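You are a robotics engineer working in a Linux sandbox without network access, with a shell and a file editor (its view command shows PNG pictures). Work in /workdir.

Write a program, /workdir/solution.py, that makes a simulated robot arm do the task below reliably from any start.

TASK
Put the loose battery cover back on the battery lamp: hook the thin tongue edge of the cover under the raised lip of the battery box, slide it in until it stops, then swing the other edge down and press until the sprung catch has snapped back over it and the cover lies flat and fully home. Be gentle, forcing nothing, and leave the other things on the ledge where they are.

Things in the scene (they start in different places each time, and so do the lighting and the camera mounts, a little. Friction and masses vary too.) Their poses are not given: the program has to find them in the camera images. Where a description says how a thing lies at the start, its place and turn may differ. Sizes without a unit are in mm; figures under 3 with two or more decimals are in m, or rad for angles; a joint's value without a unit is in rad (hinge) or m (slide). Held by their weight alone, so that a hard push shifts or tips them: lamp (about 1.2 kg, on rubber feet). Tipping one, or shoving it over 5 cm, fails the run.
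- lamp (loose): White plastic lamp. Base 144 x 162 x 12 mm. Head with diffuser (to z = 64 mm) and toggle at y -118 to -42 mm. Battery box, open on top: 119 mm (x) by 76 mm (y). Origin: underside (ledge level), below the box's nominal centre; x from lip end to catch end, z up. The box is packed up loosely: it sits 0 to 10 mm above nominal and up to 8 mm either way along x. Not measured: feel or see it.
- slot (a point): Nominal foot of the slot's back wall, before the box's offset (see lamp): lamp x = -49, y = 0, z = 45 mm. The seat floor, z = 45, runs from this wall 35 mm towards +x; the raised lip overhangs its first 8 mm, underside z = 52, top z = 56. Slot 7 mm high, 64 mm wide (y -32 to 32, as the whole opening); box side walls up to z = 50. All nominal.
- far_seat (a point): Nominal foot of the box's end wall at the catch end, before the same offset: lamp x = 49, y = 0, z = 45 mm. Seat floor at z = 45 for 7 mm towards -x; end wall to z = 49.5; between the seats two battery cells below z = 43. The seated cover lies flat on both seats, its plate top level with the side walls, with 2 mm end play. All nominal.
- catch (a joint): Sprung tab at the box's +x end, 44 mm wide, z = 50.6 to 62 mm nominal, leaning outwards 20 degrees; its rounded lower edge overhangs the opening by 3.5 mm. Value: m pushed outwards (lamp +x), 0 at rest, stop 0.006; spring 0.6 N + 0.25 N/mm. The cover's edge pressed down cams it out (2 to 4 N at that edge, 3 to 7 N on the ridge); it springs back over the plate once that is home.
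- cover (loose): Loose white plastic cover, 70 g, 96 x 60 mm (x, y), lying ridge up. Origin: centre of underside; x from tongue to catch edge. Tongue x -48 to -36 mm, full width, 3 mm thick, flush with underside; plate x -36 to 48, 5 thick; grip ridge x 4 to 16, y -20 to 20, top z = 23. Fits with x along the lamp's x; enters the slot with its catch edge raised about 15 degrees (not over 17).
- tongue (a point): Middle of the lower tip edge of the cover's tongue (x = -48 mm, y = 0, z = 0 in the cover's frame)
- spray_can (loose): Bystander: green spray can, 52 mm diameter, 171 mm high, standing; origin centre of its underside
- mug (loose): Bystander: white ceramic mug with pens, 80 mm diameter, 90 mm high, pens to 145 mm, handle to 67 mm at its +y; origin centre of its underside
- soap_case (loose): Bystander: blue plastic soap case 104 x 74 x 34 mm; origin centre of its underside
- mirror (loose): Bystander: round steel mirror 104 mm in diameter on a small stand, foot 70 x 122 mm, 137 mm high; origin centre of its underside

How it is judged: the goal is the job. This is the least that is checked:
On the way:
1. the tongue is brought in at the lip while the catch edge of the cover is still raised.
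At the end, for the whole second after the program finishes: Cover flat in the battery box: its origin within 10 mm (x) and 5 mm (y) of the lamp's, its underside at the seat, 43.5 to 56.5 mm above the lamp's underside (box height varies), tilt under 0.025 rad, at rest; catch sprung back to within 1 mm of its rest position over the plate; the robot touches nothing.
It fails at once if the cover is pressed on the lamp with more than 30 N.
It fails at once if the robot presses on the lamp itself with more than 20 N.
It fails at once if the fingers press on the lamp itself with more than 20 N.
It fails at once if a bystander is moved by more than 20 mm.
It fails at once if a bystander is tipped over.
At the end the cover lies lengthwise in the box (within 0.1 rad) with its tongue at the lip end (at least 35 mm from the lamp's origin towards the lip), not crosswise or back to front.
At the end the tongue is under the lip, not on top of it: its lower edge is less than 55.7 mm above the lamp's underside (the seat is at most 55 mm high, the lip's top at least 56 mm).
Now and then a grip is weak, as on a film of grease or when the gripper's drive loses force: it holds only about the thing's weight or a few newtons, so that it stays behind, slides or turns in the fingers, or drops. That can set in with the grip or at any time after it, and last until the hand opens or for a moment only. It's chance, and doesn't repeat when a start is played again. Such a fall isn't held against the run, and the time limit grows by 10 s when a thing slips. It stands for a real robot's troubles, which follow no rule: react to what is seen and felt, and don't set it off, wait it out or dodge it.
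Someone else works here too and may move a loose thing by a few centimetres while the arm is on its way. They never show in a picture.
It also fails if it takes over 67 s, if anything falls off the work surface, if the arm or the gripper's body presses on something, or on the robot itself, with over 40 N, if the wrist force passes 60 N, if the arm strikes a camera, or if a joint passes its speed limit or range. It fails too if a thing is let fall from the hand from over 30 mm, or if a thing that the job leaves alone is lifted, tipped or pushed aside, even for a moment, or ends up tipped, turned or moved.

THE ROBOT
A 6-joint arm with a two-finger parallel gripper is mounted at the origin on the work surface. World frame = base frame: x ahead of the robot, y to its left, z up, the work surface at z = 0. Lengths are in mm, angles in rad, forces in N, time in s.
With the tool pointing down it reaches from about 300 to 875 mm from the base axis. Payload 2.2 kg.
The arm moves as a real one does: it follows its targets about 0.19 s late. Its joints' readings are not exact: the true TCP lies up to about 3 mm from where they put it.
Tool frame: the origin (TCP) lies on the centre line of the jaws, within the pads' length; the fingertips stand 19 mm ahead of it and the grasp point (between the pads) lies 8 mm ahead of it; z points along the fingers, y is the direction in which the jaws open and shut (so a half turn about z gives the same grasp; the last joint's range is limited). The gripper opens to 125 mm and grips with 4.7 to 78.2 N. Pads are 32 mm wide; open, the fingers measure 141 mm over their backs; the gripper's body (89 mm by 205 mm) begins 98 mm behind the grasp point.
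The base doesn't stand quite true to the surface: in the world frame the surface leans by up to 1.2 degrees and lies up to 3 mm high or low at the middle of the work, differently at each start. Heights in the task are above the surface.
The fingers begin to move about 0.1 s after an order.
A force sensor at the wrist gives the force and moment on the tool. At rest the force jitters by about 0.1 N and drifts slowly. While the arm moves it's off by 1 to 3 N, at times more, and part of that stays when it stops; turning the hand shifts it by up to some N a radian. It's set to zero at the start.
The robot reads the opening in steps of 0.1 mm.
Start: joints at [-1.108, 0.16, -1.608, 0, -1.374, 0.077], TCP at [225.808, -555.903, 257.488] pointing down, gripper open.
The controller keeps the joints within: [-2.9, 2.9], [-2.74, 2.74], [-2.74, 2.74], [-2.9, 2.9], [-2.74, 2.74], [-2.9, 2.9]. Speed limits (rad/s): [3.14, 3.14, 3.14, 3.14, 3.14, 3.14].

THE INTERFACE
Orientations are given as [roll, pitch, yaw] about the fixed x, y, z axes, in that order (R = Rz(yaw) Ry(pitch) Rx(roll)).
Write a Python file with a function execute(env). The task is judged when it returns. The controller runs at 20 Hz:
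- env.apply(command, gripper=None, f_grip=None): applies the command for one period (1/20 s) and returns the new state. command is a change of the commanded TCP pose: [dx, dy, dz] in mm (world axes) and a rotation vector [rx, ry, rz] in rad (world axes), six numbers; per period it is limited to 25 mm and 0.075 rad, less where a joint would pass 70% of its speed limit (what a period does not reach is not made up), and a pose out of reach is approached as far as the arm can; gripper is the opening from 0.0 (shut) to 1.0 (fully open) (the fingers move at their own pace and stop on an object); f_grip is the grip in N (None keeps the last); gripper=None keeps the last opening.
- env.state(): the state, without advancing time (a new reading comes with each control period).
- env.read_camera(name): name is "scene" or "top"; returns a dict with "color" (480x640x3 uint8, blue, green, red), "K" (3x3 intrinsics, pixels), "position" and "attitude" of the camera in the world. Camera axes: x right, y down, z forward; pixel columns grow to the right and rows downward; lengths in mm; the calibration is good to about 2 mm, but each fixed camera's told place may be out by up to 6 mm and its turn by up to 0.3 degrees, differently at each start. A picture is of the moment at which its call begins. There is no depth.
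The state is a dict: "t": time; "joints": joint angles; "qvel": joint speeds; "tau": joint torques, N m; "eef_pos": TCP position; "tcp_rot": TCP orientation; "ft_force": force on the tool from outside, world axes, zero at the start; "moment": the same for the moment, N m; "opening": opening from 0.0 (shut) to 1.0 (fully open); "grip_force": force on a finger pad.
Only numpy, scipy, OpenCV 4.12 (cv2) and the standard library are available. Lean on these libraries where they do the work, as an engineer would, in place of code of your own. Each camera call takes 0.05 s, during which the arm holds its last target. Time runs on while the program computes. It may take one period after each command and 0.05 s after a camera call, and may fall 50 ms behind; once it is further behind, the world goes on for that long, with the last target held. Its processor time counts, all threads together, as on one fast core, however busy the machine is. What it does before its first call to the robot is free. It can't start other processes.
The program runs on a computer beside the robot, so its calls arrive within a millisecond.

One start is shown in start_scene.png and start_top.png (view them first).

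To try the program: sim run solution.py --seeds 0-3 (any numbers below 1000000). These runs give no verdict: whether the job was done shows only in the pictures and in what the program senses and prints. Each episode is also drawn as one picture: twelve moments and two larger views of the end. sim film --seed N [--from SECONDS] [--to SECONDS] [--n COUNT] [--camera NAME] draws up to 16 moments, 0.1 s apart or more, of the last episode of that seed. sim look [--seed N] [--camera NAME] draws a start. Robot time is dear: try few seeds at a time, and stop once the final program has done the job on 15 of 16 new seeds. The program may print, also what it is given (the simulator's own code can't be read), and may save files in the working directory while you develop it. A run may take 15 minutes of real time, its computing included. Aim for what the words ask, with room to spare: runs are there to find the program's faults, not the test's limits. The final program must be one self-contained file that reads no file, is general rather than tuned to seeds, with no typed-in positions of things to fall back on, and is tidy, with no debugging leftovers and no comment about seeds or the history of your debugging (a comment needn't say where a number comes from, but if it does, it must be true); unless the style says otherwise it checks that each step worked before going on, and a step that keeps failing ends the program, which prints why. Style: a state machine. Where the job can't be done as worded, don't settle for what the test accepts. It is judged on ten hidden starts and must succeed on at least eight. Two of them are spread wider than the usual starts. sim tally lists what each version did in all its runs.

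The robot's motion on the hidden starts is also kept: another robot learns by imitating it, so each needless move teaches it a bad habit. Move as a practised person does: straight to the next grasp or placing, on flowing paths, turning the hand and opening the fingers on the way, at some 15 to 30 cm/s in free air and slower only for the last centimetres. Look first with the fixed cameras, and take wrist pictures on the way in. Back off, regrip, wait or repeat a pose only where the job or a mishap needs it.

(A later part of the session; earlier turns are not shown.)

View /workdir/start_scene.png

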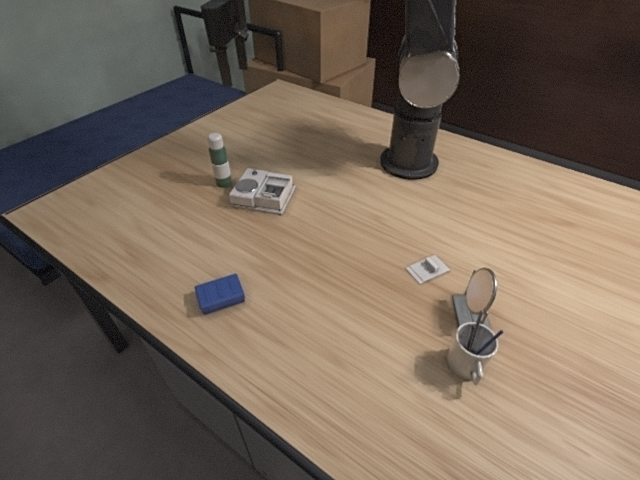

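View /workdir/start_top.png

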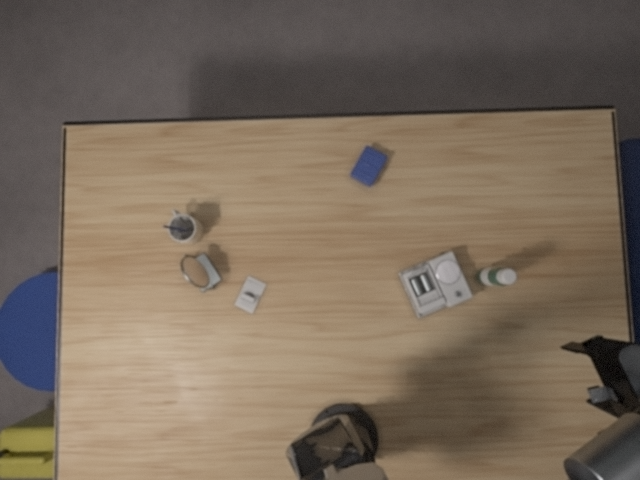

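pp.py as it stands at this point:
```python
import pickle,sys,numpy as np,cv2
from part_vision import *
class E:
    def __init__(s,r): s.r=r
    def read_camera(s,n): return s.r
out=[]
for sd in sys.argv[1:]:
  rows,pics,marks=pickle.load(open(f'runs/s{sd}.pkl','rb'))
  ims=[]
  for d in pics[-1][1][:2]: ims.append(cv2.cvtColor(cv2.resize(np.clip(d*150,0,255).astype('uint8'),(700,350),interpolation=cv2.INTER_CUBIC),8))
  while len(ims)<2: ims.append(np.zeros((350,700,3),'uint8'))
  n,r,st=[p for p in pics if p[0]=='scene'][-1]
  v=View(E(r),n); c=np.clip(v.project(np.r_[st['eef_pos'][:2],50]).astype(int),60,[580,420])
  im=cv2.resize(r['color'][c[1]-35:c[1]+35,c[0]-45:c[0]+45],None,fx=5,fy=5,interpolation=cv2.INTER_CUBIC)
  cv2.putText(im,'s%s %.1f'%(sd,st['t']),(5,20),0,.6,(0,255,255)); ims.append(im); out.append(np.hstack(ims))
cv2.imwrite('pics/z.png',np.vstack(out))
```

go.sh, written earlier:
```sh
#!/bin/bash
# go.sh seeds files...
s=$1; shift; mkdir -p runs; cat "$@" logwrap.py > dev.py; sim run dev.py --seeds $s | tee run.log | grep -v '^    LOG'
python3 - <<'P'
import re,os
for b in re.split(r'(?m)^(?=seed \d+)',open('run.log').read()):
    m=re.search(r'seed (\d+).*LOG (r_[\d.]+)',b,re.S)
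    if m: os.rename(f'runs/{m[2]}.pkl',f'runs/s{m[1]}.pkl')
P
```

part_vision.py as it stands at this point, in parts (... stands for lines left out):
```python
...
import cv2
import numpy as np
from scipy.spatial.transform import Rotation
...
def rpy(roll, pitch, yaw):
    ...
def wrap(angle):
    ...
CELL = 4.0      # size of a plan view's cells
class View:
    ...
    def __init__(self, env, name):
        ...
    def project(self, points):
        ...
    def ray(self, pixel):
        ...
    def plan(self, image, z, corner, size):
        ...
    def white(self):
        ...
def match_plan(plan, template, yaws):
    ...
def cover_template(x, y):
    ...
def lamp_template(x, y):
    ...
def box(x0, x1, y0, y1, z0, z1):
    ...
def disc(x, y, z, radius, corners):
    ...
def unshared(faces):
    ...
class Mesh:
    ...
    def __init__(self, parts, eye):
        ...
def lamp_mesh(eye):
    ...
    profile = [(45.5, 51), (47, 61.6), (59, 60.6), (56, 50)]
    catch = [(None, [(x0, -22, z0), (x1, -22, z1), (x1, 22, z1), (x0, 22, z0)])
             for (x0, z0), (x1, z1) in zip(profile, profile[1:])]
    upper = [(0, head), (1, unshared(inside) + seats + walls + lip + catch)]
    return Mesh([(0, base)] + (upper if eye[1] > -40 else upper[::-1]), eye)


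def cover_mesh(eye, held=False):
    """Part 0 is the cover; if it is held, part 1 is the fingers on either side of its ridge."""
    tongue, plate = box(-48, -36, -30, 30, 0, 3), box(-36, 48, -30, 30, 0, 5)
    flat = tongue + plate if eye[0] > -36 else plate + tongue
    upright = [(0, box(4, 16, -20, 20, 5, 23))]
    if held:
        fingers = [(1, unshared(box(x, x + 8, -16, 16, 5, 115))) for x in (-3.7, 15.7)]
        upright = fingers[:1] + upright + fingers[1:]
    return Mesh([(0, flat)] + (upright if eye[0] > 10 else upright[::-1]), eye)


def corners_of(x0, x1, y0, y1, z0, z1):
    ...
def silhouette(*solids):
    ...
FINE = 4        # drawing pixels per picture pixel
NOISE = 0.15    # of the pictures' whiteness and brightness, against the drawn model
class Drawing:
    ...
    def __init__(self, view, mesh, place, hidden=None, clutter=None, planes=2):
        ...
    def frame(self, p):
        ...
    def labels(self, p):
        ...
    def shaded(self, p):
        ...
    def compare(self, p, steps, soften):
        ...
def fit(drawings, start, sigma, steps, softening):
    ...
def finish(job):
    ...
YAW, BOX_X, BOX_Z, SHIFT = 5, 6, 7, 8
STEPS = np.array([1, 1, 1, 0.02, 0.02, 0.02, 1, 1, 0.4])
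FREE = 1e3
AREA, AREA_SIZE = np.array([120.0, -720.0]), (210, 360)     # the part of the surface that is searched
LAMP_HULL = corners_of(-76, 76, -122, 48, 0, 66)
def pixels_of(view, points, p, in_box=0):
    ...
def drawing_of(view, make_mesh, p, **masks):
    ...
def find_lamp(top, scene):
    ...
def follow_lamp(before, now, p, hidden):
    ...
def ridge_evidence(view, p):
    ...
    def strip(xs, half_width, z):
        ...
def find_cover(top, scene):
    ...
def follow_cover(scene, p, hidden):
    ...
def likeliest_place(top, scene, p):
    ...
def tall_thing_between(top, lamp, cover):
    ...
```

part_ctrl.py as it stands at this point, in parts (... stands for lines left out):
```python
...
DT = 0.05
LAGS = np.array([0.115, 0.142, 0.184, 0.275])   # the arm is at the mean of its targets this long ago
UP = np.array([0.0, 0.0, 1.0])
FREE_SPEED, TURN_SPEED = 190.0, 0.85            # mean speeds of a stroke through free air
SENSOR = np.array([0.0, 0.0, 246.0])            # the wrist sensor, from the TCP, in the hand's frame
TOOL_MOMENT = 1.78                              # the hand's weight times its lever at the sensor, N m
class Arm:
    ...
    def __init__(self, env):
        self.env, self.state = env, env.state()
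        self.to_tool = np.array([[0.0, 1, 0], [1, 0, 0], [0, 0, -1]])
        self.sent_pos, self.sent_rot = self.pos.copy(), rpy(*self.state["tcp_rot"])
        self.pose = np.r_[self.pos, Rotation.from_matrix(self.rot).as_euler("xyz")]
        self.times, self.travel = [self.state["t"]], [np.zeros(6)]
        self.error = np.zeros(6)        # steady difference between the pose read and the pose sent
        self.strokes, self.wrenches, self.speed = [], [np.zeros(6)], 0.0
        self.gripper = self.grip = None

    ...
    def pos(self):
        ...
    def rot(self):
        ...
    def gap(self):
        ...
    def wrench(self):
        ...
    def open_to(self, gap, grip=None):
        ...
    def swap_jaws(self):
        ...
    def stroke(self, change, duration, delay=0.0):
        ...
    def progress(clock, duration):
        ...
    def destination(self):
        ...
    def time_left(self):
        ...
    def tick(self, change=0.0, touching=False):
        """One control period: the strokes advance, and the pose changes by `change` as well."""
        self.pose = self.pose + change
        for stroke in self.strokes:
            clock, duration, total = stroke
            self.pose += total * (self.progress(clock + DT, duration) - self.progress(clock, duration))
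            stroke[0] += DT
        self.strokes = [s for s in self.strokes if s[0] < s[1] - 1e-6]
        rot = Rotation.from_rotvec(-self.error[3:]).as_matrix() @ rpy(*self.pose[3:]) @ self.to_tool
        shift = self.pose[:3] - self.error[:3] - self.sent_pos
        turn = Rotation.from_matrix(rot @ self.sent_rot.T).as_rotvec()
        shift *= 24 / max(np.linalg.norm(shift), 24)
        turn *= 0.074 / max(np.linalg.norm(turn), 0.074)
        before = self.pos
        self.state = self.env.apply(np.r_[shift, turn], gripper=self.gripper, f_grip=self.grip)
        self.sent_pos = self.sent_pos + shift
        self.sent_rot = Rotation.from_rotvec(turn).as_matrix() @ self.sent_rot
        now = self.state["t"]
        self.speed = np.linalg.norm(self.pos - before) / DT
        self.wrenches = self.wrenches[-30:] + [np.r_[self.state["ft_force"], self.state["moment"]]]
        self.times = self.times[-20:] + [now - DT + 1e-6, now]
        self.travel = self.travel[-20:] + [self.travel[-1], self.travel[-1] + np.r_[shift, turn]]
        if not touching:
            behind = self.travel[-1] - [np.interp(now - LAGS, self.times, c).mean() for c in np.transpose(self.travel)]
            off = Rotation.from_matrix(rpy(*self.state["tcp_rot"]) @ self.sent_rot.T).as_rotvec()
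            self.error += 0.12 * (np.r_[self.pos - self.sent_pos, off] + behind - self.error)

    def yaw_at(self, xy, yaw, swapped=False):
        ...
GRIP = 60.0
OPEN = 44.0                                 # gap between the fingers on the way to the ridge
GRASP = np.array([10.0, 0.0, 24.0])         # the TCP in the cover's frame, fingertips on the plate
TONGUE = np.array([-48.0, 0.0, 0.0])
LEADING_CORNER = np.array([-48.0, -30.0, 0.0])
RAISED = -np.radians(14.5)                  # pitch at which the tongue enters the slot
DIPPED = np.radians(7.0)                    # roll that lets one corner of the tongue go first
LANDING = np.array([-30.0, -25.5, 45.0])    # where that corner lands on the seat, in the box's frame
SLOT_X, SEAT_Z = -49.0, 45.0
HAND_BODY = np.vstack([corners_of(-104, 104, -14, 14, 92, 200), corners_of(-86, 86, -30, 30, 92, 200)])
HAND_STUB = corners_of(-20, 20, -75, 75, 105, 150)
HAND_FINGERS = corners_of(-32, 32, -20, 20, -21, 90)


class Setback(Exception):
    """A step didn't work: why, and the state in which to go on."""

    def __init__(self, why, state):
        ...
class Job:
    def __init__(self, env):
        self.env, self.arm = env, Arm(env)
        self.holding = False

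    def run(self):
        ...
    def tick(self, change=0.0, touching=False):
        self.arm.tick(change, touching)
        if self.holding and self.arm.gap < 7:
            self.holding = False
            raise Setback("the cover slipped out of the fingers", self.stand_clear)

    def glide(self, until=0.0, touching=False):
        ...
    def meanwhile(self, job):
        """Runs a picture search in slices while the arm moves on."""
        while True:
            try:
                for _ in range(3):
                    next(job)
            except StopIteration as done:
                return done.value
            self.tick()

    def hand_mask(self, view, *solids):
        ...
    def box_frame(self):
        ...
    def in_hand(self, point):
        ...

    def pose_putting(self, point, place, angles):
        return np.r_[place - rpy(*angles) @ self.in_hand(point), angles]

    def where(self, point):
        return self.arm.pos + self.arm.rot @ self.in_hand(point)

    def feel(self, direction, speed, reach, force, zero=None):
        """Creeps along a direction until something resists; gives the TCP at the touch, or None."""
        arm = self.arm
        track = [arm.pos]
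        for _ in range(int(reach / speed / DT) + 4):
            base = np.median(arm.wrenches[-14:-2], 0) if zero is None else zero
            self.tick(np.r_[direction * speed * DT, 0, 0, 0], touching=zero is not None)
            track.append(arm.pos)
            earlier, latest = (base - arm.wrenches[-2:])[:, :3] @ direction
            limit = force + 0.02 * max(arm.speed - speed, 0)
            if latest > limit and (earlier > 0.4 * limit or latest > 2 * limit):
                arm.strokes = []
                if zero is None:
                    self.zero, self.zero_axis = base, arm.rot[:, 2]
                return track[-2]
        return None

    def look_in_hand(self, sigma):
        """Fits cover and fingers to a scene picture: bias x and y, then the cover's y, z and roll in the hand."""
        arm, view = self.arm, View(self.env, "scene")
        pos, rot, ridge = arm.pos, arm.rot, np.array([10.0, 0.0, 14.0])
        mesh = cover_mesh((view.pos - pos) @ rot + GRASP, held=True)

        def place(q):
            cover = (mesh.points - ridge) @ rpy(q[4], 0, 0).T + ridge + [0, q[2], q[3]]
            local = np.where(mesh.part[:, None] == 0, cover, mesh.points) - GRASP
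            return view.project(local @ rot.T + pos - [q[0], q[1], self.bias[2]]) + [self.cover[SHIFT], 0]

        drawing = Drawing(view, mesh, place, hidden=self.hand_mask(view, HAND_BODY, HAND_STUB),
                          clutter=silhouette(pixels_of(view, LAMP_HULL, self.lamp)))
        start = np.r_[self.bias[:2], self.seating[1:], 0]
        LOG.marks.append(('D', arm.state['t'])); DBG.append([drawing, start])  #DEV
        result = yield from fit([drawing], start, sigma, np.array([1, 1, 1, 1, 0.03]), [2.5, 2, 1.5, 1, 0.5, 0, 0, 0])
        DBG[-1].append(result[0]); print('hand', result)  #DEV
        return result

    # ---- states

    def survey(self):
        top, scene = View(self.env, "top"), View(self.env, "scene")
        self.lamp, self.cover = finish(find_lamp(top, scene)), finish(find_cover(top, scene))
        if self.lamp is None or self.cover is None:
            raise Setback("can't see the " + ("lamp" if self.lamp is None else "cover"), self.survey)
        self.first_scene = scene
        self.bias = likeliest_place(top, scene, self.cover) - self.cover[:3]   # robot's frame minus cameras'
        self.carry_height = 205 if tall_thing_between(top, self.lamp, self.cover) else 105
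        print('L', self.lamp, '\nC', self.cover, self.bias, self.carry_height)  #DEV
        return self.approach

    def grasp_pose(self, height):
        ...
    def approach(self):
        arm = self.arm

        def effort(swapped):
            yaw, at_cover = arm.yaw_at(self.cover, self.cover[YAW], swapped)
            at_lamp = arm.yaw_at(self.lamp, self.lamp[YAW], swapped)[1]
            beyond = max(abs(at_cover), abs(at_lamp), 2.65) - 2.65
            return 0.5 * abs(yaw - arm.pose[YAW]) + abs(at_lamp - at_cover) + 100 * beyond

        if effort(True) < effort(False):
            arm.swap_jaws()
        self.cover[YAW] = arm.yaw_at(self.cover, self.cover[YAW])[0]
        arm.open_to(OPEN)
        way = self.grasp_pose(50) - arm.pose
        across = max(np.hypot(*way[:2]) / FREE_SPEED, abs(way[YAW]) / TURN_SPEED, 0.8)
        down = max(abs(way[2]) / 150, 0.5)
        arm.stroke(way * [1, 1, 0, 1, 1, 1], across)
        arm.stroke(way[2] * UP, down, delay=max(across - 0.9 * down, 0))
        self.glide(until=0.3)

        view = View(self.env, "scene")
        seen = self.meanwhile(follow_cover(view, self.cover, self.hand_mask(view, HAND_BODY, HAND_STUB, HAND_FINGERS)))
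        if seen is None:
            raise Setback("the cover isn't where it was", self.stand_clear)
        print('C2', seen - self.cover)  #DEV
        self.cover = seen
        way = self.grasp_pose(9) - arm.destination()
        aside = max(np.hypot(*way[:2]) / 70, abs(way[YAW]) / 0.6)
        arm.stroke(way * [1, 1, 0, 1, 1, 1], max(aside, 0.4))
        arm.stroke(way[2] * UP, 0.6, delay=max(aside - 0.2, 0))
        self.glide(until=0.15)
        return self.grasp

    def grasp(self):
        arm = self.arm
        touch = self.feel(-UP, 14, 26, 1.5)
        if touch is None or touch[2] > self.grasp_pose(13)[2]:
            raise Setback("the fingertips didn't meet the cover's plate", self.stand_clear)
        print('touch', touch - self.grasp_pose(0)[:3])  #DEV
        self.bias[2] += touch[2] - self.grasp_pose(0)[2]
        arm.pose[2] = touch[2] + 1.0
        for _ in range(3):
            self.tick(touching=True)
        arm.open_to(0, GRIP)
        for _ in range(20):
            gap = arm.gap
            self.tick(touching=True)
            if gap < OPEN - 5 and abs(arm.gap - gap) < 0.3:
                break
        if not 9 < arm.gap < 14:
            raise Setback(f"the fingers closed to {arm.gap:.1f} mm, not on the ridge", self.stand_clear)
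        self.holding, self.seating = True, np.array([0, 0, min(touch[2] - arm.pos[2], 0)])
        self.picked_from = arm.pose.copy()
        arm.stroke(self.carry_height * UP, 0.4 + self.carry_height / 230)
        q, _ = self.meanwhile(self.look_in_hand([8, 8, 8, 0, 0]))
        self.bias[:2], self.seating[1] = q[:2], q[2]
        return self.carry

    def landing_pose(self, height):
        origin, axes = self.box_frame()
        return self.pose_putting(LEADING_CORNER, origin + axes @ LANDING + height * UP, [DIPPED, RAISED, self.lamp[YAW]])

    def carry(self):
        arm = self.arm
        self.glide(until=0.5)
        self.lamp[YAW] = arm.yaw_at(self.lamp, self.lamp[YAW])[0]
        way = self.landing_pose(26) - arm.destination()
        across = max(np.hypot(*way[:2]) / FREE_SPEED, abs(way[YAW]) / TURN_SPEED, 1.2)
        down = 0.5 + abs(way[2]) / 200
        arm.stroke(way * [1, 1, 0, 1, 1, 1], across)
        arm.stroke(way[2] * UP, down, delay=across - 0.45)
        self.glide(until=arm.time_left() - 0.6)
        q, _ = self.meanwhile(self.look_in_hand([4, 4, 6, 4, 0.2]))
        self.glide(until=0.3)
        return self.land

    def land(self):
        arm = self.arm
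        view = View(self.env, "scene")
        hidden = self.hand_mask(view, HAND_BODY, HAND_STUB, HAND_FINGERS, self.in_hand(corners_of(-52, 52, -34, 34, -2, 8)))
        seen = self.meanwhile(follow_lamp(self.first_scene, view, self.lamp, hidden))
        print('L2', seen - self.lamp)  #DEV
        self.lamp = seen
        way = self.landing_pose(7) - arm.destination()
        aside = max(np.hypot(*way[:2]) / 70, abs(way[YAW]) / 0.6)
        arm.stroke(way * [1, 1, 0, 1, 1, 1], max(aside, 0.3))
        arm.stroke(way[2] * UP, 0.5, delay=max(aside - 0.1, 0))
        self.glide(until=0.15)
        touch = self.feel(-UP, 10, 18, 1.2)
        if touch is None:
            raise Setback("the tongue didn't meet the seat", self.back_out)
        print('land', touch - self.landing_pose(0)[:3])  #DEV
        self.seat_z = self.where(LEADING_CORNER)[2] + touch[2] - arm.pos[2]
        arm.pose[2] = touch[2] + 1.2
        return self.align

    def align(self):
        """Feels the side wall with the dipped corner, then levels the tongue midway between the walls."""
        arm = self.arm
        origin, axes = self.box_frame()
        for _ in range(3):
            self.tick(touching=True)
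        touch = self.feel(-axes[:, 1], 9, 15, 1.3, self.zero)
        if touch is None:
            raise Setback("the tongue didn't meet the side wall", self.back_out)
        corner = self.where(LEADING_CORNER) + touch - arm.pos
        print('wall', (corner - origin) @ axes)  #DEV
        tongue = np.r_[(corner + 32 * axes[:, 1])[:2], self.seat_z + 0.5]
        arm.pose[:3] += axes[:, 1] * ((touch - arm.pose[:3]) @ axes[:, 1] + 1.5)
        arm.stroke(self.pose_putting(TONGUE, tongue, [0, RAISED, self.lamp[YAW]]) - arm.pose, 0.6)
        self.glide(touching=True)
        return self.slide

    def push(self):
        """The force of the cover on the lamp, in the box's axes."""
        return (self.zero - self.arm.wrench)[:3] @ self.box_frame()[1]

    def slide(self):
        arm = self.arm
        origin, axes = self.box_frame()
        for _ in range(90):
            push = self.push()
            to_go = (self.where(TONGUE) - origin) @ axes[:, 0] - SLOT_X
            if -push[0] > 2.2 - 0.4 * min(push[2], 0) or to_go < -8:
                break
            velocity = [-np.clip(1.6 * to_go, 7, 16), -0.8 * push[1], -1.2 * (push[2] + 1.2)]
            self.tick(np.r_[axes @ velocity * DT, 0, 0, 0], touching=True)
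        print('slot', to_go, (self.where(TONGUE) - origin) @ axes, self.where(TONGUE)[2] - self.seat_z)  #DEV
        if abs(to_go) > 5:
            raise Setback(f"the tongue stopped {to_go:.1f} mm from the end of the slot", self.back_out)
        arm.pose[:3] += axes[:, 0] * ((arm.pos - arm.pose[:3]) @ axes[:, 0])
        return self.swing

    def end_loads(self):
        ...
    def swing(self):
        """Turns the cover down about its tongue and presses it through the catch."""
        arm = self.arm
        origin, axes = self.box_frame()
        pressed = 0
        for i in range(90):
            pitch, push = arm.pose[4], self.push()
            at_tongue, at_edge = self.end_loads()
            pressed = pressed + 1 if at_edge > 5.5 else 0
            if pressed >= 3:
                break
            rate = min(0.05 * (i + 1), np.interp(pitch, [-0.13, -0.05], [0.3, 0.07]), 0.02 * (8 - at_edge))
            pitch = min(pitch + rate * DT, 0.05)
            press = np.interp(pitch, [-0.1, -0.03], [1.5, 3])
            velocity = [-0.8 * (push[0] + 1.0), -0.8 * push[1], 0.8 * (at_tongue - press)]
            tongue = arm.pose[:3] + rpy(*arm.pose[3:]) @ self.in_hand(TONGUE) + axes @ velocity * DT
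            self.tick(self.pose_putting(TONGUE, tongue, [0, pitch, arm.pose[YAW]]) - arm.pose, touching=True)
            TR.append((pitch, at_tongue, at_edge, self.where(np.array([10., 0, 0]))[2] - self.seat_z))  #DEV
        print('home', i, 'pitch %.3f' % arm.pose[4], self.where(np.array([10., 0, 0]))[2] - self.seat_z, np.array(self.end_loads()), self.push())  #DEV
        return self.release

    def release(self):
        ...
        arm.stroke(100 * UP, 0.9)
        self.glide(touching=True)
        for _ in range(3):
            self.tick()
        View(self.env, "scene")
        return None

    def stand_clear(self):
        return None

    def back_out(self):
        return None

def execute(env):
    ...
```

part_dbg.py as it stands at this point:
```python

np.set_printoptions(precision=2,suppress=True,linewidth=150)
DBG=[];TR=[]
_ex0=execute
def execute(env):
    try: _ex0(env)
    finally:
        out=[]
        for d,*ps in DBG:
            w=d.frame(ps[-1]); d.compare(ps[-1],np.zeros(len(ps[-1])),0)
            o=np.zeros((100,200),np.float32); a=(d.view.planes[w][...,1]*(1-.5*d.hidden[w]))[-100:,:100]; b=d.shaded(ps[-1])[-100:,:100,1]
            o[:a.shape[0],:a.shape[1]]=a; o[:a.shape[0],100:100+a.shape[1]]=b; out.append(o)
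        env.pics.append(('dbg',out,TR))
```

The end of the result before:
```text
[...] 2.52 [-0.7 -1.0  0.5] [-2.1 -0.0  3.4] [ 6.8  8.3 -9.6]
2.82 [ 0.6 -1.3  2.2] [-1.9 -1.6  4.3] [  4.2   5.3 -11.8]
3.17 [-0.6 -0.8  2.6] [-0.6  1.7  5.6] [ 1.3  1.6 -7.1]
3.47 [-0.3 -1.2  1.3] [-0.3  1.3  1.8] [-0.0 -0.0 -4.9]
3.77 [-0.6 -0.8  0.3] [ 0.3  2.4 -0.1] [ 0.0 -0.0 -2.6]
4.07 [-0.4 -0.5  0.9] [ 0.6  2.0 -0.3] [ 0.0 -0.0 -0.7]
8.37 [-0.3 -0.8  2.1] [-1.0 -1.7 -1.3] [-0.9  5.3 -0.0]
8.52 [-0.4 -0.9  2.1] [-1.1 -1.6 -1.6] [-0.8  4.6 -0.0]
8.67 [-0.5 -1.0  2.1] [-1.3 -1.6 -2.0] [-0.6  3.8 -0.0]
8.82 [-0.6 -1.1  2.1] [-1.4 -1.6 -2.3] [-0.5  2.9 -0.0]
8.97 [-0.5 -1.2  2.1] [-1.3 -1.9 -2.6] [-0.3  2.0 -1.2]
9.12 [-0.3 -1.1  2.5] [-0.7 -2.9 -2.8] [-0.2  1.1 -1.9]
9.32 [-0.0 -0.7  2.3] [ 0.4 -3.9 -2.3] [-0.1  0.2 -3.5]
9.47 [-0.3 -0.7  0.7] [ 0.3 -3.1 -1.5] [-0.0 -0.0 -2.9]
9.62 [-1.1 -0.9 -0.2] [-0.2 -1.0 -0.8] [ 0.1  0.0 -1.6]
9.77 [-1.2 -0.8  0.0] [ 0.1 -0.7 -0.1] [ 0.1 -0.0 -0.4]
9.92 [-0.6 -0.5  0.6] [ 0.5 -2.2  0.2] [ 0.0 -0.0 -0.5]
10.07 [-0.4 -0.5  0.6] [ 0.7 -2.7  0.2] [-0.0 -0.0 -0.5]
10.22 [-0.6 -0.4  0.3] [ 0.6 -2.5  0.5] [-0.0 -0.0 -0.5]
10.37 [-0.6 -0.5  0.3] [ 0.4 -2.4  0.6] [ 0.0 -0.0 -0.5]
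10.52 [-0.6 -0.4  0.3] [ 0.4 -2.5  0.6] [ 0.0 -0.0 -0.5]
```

```bash
cd /workdir; python3 - <<'E'
s=open('part_vision.py').read()
s=s.replace("""        fingers = [(1, unshared(box(x, x + 8, -16, 16, 5, 115))) for x in (-3.7, 15.7)]
        upright = fingers[:1] + upright + fingers[1:]
""","""        upright = [(1, finger(-1))] + upright + [(1, finger(1))]
""")
s=s.replace('''def cover_mesh(eye, held=False):''','''def finger(side):
    """A finger on this side of the cover's ridge; it thickens from its tip upwards."""
    faces = []
    for _, corners in box(0, 1, -1, 1, 0, 1):
        x, y, z = np.transpose(corners)
        faces.append((None, np.c_[10 + side * (5.4 + x * (8 + 2.5 * z)), side * y * (16 - 0.8 * z), 6 + 110 * z]))
    return faces


def cover_mesh(eye, held=False):''')
open('part_vision.py','w').write(s)

s=open('part_ctrl.py').read()
s=s.replace("""            self.error += 0.12 * (np.r_[self.pos - self.sent_pos, off] + behind - self.error)
""","""            self.errors = self.errors[-2:] + [np.r_[self.pos - self.sent_pos, off] + behind]
            self.error += (0.25 if self.speed < 40 else 0.12) * (self.errors[-1] - self.error)
""")
s=s.replace("        self.strokes, self.wrenches,","        self.errors = [np.zeros(6)]     # its latest samples\n        self.strokes, self.wrenches,")
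s=s.replace("                    self.zero, self.zero_axis = base, arm.rot[:, 2]","                    self.zero, self.zero_axis = base, arm.rot[:, 2]\n                    arm.error[:3] = arm.errors[0][:3]")
s=s.replace("HAND_BODY = np.vstack([corners_of(-104, 104, -14, 14, 92, 200), corners_of(-86, 86, -30, 30, 92, 200)])\nHAND_STUB = corners_of(-20, 20, -75, 75, 105, 150)","HAND_BODY = np.vstack([corners_of(-104, 104, -14, 14, 92, 200), corners_of(-86, 86, -30, 30, 85, 200)])\nHAND_STUB = corners_of(-20, 20, -75, 75, 85, 150)")
s=s.replace("LANDING = np.array([-30.0, -25.5, 45.0])    # where that corner lands on the seat, in the box's frame\nSLOT_X, SEAT_Z = -49.0, 45.0","SLOT_X, LANDING_X, SEAT_Z = -49.0, -32.0, 45.0    # in the box's frame")
a=s.index('    def look_in_hand'); b=s.index('    # ---- states')
s=s[:a]+'''    def look_in_hand(self, view, shift):
        """Fits the cover and the fingers to a scene picture just taken.

        This ties the cameras' frame to the robot's and gives the cover's seating in the hand.
        The result tells whether the cover has slid or turned in the fingers.
        """
        pos, rot, ridge = self.arm.pos, self.arm.rot, np.array([10.0, 0.0, 14.0])
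        mesh = cover_mesh((view.pos - pos) @ rot + GRASP, held=True)

        def place(q):
            cover = (mesh.points - ridge) @ rpy(q[4], 0, 0).T + ridge + [0, q[2], q[3]]
            local = np.where(mesh.part[:, None] == 0, cover, mesh.points) - GRASP
            return view.project(local @ rot.T + pos - [q[0], q[1], self.bias[2]]) + [shift, 0]

        hidden = self.hand_mask(view, HAND_BODY, HAND_STUB)
        start, steps = np.r_[self.bias[:2], self.seating[1:], 0], np.array([1, 1, 1, 1, 0.03])

        def job():
            drawing = Drawing(view, mesh, place, hidden, silhouette(pixels_of(view, LAMP_HULL, self.lamp)), 3)
            firm, firm_misfit = yield from fit([drawing], start, [8, 8, 8, 0, 0], steps, [2.5, 2, 1.5, 1, 0.5, 0])
            loose, misfit = yield from fit([drawing], firm, [8, 8, 8, 8, 0.3], steps, [2, 1.5, 1, 0.5, 0])
            DBG.append([drawing, firm]); print('hand', firm, loose, '%.3f %.3f' % (firm_misfit, misfit))  #DEV
            slipped = misfit < 0.85 * firm_misfit and (loose[3] < -5 or abs(loose[4]) > 0.1)
            if not slipped:
                self.bias[:2], self.seating[1] = firm[:2], firm[2]
            return slipped or abs(firm[2]) > 16

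        return job()

'''+s[b:]
s=s.replace("""        self.carry_height = 205 if tall_thing_between(top, self.lamp, self.cover) else 105
""","""        self.clearance = 200 if tall_thing_between(top, self.lamp, self.cover) else 100
""").replace("self.bias, self.carry_height)","self.bias, self.clearance)")
a=s.index("        arm.stroke(self.carry_height * UP"); b=s.index('    def push(self)')
s=s[:a]+'''        return self.carry

    def landing_pose(self, height):
        """The hand's pose with the tongue this far over its landing place on the seat."""
        origin, axes = self.box_frame()
        point, y, roll = (LEADING_CORNER, -26, DIPPED) if self.misses else (TONGUE, 0, 0)
        place = origin + axes @ [LANDING_X, y, SEAT_Z + height]
        return self.pose_putting(point, place, [roll, RAISED, self.lamp[YAW]])

    def travel_to(self, pose):
        """Plans the strokes of a carry: up, across and down. Gives the duration of the way down."""
        arm = self.arm
        level = self.lamp[2] + self.bias[2] + self.clearance + 38
        up, way = max(level - arm.pose[2], 0), pose - arm.pose
        rise, fall = 0.4 + up / 230, 0.55 + abs(way[2] - up) / 230
        across = max(np.hypot(*way[:2]) / FREE_SPEED, abs(way[YAW]) / TURN_SPEED, 1.2)
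        arm.stroke(up * UP, rise)
        arm.stroke(way * [1, 1, 0, 1, 1, 1], across, delay=max(rise - 0.45, 0))
        arm.stroke((way[2] - up) * UP, fall, delay=max(rise - 0.45, 0) + across - 0.35)
        return rise

    def carry(self):
        arm = self.arm
        self.lamp[YAW] = arm.yaw_at(self.lamp, self.lamp[YAW])[0]
        rise = self.travel_to(self.landing_pose(28))
        self.glide(until=arm.time_left() - rise)
        if self.meanwhile(self.look_in_hand(View(self.env, "scene"), self.cover[SHIFT])):
            raise Setback("the cover has shifted in the fingers", self.put_down)
        arm.stroke(self.landing_pose(28) - arm.destination(), max(arm.time_left() - 0.3, 0.4))
        self.glide(until=0.2)
        return self.land

    def land(self):
        """Takes a last look from just over the box and sets the tongue down on the seat."""
        arm = self.arm
        view = View(self.env, "scene")
        cover = self.in_hand(corners_of(-52, 52, -34, 34, -2, 8))
        hidden = self.hand_mask(view, HAND_BODY, HAND_STUB, HAND_FINGERS, cover)
        in_hand = self.look_in_hand(view, self.lamp[SHIFT])
        old = self.lamp  #DEV
        self.lamp = self.meanwhile(follow_lamp(self.lamp_scene, view, self.lamp_then, hidden))
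        self.lamp[YAW] = arm.yaw_at(self.lamp, self.lamp[YAW])[0]
        if abs(old - self.lamp).max() > .1: print('L2', self.lamp - old)  #DEV
        if self.meanwhile(in_hand):
            raise Setback("the cover has shifted in the fingers", self.put_down)
        self.close_in(self.landing_pose(7))
        touch = self.feel(-UP, 10, 20, 1.2)
        if touch is None:
            raise Setback("the tongue didn't meet the seat", self.back_out)
        print('land', touch - self.landing_pose(0)[:3])  #DEV
        self.seat_z = self.where(LEADING_CORNER if self.misses else TONGUE)[2] + touch[2] - arm.pos[2]
        arm.pose[2] = touch[2] + (1.5 if self.misses else 0.3)
        return self.align if self.misses else self.slide

    def align(self):
        """Feels the side wall with the dipped corner, then levels the tongue midway between the walls."""
        arm = self.arm
        origin, axes = self.box_frame()
        for _ in range(15):
            self.tick(0.08 * np.eye(6)[2], touching=True)
            if self.push()[2] > -0.6:
                break
        touch = self.feel(-axes[:, 1], 9, 15, 1.5, self.zero)
        if touch is None:
            raise Setback("the tongue didn't meet the side wall", self.back_out)
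        corner = self.where(LEADING_CORNER) + touch - arm.pos
        print('wall', (corner - origin) @ axes)  #DEV
        tongue = np.r_[(corner + 32 * axes[:, 1])[:2], self.seat_z + 0.5]
        arm.pose[:3] += axes[:, 1] * ((touch - arm.pose[:3]) @ axes[:, 1] + 1.5)
        arm.stroke(self.pose_putting(TONGUE, tongue, [0, RAISED, self.lamp[YAW]]) - arm.pose, 0.7)
        while arm.strokes:
            self.tick(np.eye(6)[2] * DT * max(-self.push()[2] - 1.2, 0), touching=True)
        return self.slide

'''+s[b:]
a=s.index("        way = self.grasp_pose(9) - arm.destination()"); b=s.index("        return self.grasp\n")
s=s[:a]+"        self.close_in(self.grasp_pose(9))\n"+s[b:]
s=s.replace('''    def feel(self''','''    def close_in(self, pose):
        """Bends the end of the way down towards a corrected pose, sideways first if it is far off."""
        way = pose - self.arm.destination()
        aside = max(np.hypot(*way[:2]) / 70, abs(way[YAW]) / 0.6)
        self.arm.stroke(way * [1, 1, 0, 1, 1, 1], max(aside, 0.35))
        self.arm.stroke(way[2] * UP, 0.45 + abs(way[2]) / 250, delay=max(aside - 0.15, 0))
        self.glide(until=0.15)

    def feel(self''')
s=s.replace("self.first_scene = scene","self.lamp_scene, self.lamp_then = scene, self.lamp.copy()")
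s=s.replace("        self.holding = False\n\n    def run","        self.holding = False\n        self.misses = 0     # failed tries at the slot\n\n    def run")
s=s.replace("        if abs(to_go) > 5:","        if not -7.5 < to_go < 4:")
s=s.replace("""  #DEV
        return self.release
""","""  #DEV
        proud = self.where(GRASP * [1, 0, 0])[2] - self.seat_z
        if pressed < 3 or proud > 3:
            raise Setback(f"the cover didn't go home: it stands {proud:.1f} mm proud", self.back_out)
        return self.release
""")
a=s.index('    def stand_clear'); b=s.index('def execute')
s=s[:a]+'''    # ---- recovery

    def back_out(self):
        """Raises the catch edge, draws the tongue from under the lip and lifts the cover off the box."""
        arm = self.arm
        origin, axes = self.box_frame()
        self.misses += 1
        arm.pose[:3] = arm.pos
        tongue = self.where(TONGUE) + 0.5 * UP
        angles = [arm.pose[3], RAISED, arm.pose[YAW]]
        arm.stroke(self.pose_putting(TONGUE, tongue, angles) - arm.pose, 0.1 + abs(RAISED - arm.pose[4]) / 0.3)
        self.glide(touching=True)
        out = max(LANDING_X - (tongue - origin) @ axes[:, 0], 0)
        arm.stroke(axes[:, 0] * out, 0.1 + out / 35)
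        self.glide(until=0.1, touching=True)
        arm.stroke(28 * UP, 0.5)
        self.glide(until=0.2, touching=True)
        if self.misses % 2 == 0:
            return self.put_down
        arm.stroke(self.landing_pose(28) - arm.destination(), 0.6)
        self.glide()
        return self.land

    def put_down(self):
        """Lays the cover back where it was picked up, to take a fresh grip."""
        arm = self.arm
        arm.pose, arm.strokes = arm.pose.copy(), []
        self.travel_to(self.picked_from + 22 * np.eye(6)[2])
        self.glide(until=0.15)
        self.feel(-UP, 16, 30, 1.5)
        arm.pose[2] = arm.pos[2]
        self.holding = False
        arm.open_to(OPEN)
        for _ in range(4):
            self.tick(touching=True)
        self.expected = arm.pose.copy()
        return self.stand_clear

    def stand_clear(self):
        """Opens the hand, rises and looks for the cover beneath it."""
        arm = self.arm
        arm.strokes = []
        arm.open_to(OPEN)
        up = max(self.lamp[2] + self.bias[2] + 135 - arm.pose[2], 20)
        arm.stroke(up * UP, 0.4 + up / 230)
        self.glide()
        self.tick()
        view = View(self.env, "scene")
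        guess = np.r_[self.expected[:2] - self.bias[:2], self.cover[2:YAW], self.expected[YAW], self.cover[YAW + 1:]]
        hidden = self.hand_mask(view, HAND_BODY, HAND_STUB, HAND_FINGERS)
        seen = finish(follow_cover(view, guess, hidden | silhouette(pixels_of(view, LAMP_HULL, self.lamp))))
        print('found', seen)  #DEV
        if seen is None:
            return self.search
        self.cover = seen
        return self.approach

    def search(self):
        arm = self.arm
        way = np.r_[arm.pose[:2] * 320 / np.hypot(*arm.pose[:2]), 250] - arm.pose[:3]
        arm.stroke(way[2] * UP, 0.9)
        arm.stroke(way * [1, 1, 0], 0.4 + np.hypot(*way[:2]) / 230, delay=0.3)
        self.glide()
        for _ in range(3): self.tick()
        top, scene = View(self.env, "top"), View(self.env, "scene")
        return None


'''+s[b:]
s=s.replace("""            self.holding = False
            raise Setback("the cover slipped""","""            self.holding, self.expected = False, np.r_[self.arm.pos, self.arm.pose[3:]]
            raise Setback("the cover slipped""")
s=s.replace("        arm.open_to(OPEN)\n        way = self.grasp_pose(50) - arm.pose","        self.expected = self.grasp_pose(0)\n        arm.open_to(OPEN)\n        way = self.grasp_pose(50) - arm.pose")
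s=s.replace("for _ in range(3):\n                    next(job)","for _ in range(4):\n                    next(job)")
open('part_ctrl.py','w').write(s)
E
./go.sh 9-14 part_vision.py part_ctrl.py part_dbg.py; python3 pp.py 9 10 11 12 13 14
```

View /workdir/pics/z.png

```text
seed 9: ran (28.23 s, 0.28 s of it while the program computed)
  peaks (forces smoothed over 0.04 s; joint_speed as a share of its limit): {'wrist_N': 12.06, 'joint_speed': 0.51}; upsets: ['cover was moved 22 mm at 3.9 s']
  printed:
    L [ 499.85 -150.45    7.23    0.02   -0.      0.25    3.09    2.91    2.87] 
    C [651.76  91.51   3.03   0.     0.     3.9    0.     0.     2.41] [-2.1   1.97 -2.14] 100
    C2 [-19.03 -10.7    0.     0.     0.    -0.01   0.     0.     0.  ]
    touch [-0.02 -0.31 -2.31]
    7.0 s, carry: the cover slipped out of the fingers
    found [635.57  85.18   3.03   0.     0.    -2.38   0.     0.     2.41]
    C2 [ 0.02 -0.02  0.    0.    0.   -0.    0.    0.    0.  ]
    touch [-0.27  0.52  0.55]
    hand [-6.21 -3.54  1.53  0.    0.  ] [-6.23 -3.51  1.69  0.69 -0.01] 0.240 0.243
    hand [-8.49 -4.51  0.11  0.    0.  ] [-8.52 -4.48  0.35  0.44 -0.02] 0.198 0.201
    land [-0.7   0.21  5.61]
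    slot 5.059472612653252 [-43.94  -0.21  51.56] 0.9102788234154247
    15.9 s, slide: the tongue stopped 5.1 mm from the end of the slot
    hand [-8.24 -5.4   1.68  0.    0.  ] [-8.28 -4.95  2.63 -0.7   0.06] 0.211 0.217
    land [-0.14 -0.24  0.62]
    wall [-32.14 -34.4   47.54]
    slot -2.986943507019582 [-51.99  -1.99  46.7 ] 1.082022989258391
    home 56 pitch 0.043 -0.13759943007619313 [2.42 8.19] [  0.51  -1.42 -10.61]
    26.9 s: the cover is home.
seed 10: ran (15.12 s, 0.27 s of it while the program computed)
  peaks (forces smoothed over 0.04 s; joint_speed as a share of its limit): {'wrist_N': 10.59, 'joint_speed': 0.21}
  printed:
    L [524.64 129.75  -0.28   0.02   0.01  -0.31   9.07   4.56   1.29] 
    C [ 477.78 -263.86   -4.23    0.      0.      4.23    0.      0.      0.18] [0.73 1.51 3.16] 100
    C2 [-0.2  -0.19  0.    0.    0.    0.01  0.    0.    0.  ]
    touch [0.04 0.14 1.95]
    hand [ 0.47 -1.09  0.    0.    0.  ] [ 0.88 -0.72  0.   -0.96 -0.01] 0.180 0.177
    hand [ 0.28 -0.94  2.51  0.    0.  ] [ 0.47 -0.88  2.39 -0.17  0.  ] 0.165 0.164
    land [ 0.31 -0.17  2.38]
    slot -0.4632339576642366 [-49.46  -0.12  47.08] -0.2784386731476758
    home 57 pitch 0.032 -1.104371063363132 [ 0.04 10.38] [  1.9    0.82 -10.41]
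    13.8 s: the cover is home.
seed 11: ran (17.28 s, 0.33 s of it while the program computed)
  peaks (forces smoothed over 0.04 s; joint_speed as a share of its limit): {'wrist_N': 10.96, 'joint_speed': 0.3}
  printed:
    L [584.47 228.78  -3.64   0.01   0.    -0.43   2.61  -0.65  -2.4 ] 
    C [ 586.28 -193.64   -3.65    0.      0.      2.83    0.      0.     -2.02] [ 2.35 -1.12  2.68] 100
    C2 [-0.19 -0.32  0.    0.    0.   -0.    0.    0.    0.  ]
    touch [-0.08  0.24  0.5 ]
    hand [ 4.86  0.07 -1.7   0.    0.  ] [ 5.43  0.16 -0.43 -1.36 -0.  ] 0.197 0.202
    hand [ 8.68 -1.26 -0.82  0.    0.  ] [ 8.87 -1.21 -0.76 -1.39  0.04] 0.203 0.195
    land [ 0.15 -0.37  0.78]
    slot -0.5854341010290511 [-49.59   0.44  45.7 ] -0.0529815195294816
    home 50 pitch 0.026 1.0556501891223888 [2.1  8.43] [  0.77   1.26 -10.54]
    15.9 s: the cover is home.
seed 12: ran (24.15 s, 0.3 s of it while the program computed)
  peaks (forces smoothed over 0.04 s; joint_speed as a share of its limit): {'wrist_N': 10.17, 'joint_speed': 0.52}
  printed:
    L [ 542.83 -188.71    1.79    0.     -0.01   -0.29    6.14   -3.73   -1.24] 
    C [393.96 325.52  -7.12   0.     0.     3.82   0.     0.    -1.5 ] [ 2.75 -1.79  5.22] 100
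    C2 [-0.37 -1.04  0.    0.    0.    0.02  0.    0.    0.  ]
    touch [-0.12 -0.09 -1.51]
    hand [ 0.05 -6.   -0.35 -0.12  0.  ] [ 0.46 -5.96 -0.58 -0.75  0.  ] 0.203 0.203
    hand [ 0.19 -4.55 -2.   -0.12  0.  ] [ 0.42 -4.46 -2.06  0.12 -0.02] 0.133 0.131
    land [ 0.22 -0.08  4.86]
    slot 6.626249257062348 [-42.37   0.19  50.77] 0.9455980509928636
    12.4 s, slide: the tongue stopped 6.6 mm from the end of the slot
    hand [-0.07 -4.72 -2.33 -0.12  0.  ] [ 0.16 -4.6  -2.5  -0.68  0.02] 0.127 0.128
    land [-0.21 -0.31  1.05]
    wall [-32.06 -35.3   47.97]
    slot -1.0659609892476922 [-50.07  -3.33  46.49] 0.45043800691590263
    home 46 pitch 0.008 0.9238284278596893 [0.1  9.03] [ 2.23  0.33 -9.13]
    22.8 s: the cover is home.
seed 13: ran (19.65 s, 0.25 s of it while the program computed)
  peaks (forces smoothed over 0.04 s; joint_speed as a share of its limit): {'wrist_N': 13.63, 'joint_speed': 0.31}; upsets: ['cover was moved 32 mm at 3.8 s']
  printed:
    L [ 550.22 -163.14    4.56    0.01   -0.     -0.21    9.19    1.14    1.23] 
    C [592.82 221.64   8.11   0.     0.     2.88   0.     0.     0.73] [-1.91  0.49 -6.08] 100
    C2 [-17.34 -26.48   0.     0.     0.     0.     0.     0.     0.  ]
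    touch [ 0.1  -0.32 -0.87]
    hand [-4.15 -3.79  5.06 -0.1   0.  ] [-3.58 -3.65  5.4  -0.99 -0.02] 0.221 0.222
    hand [-5.95 -5.66  6.42 -0.1   0.  ] [-4.79 -4.79  5.76 -1.52 -0.02] 0.124 0.122
    land [0.42 0.01 4.14]
    slot 0.01494189918003741 [-48.99   0.    49.4 ] 0.3056960954814798
    home 59 pitch 0.050 -0.682837380427145 [2.81 7.12] [ 0.39 -0.3  -9.93]
    18.3 s: the cover is home.
seed 14: ran (36.5 s, 0.3 s of it while the program computed)
  peaks (forces smoothed over 0.04 s; joint_speed as a share of its limit): {'wrist_N': 10.9, 'joint_speed': 0.26}
  printed:
    L [468.87 -68.77  -1.8    0.01  -0.02   0.33   5.1    7.33  -0.14] 
    C [670.82 136.39  -3.2    0.     0.     1.77   0.     0.    -0.64] [ 0.83 -0.31  2.39] 100
    C2 [ 0.05 -0.1   0.    0.    0.   -0.01  0.    0.    0.  ]
    touch [ 0.05 -0.16  1.35]
    hand [ 1.23 -6.47  3.09  0.    0.  ] [ 2.14 -5.69  4.52 -3.1  -0.  ] 0.229 0.226
    hand [ 0.18 -3.98 12.25  0.    0.  ] [-0.69 -3.83 17.31 -1.42 -0.01] 0.150 0.168
    land [ 0.18 -0.15  2.35]
    slot 4.4991940497165075 [-44.5    0.01  48.46] 1.1378892164758838
    11.1 s, slide: the tongue stopped 4.5 mm from the end of the slot
    hand [-1.14 -5.07 18.76  0.    0.  ] [-1.3  -4.97 21.4  -0.68  0.01] 0.154 0.163
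    12.7 s, land: the cover has shifted in the fingers
    found [672.11 128.36  -3.2    0.     0.     1.73   0.     0.    -0.64]
    C2 [ 0.01 -0.02  0.    0.    0.    0.    0.    0.    0.  ]
    touch [ 0.02 -0.25 -0.26]
    20.7 s, carry: the cover slipped out of the fingers
    found [669.83 130.53  -3.2    0.     0.     1.73   0.     0.    -0.64]
    C2 [-0.02  0.03  0.    0.    0.   -0.    0.    0.    0.  ]
    touch [-0.27  0.45  0.57]
    hand [ 2.07 -6.13 -0.84  0.    0.  ] [ 2.34 -6.   -0.07 -0.81 -0.01] 0.208 0.208
    hand [ 0.36 -3.89  5.61  0.    0.  ] [ 0.18 -3.98  5.85  0.57 -0.01] 0.137 0.141
    land [-0.05 -0.19 -2.27]
    wall [-31.64 -27.55  44.83]
    slot -3.5575285608399767 [-52.56   4.94  42.26] -0.46449972217349966
    home 48 pitch 0.003 0.05382029933534227 [2.38 7.44] [ 1.14 -1.57 -9.82]
    35.1 s: the cover is home.
seed 9 drawn, picture: /workdir/pics/film_27_9.png
seed 10 drawn, picture: /workdir/pics/film_27_10.png
seed 11 drawn, picture: /workdir/pics/film_27_11.png
seed 12 drawn, picture: /workdir/pics/film_27_12.png
seed 13 drawn, picture: /workdir/pics/film_27_13.png
seed 14 drawn, picture: /workdir/pics/film_27_14.png
6 run
```

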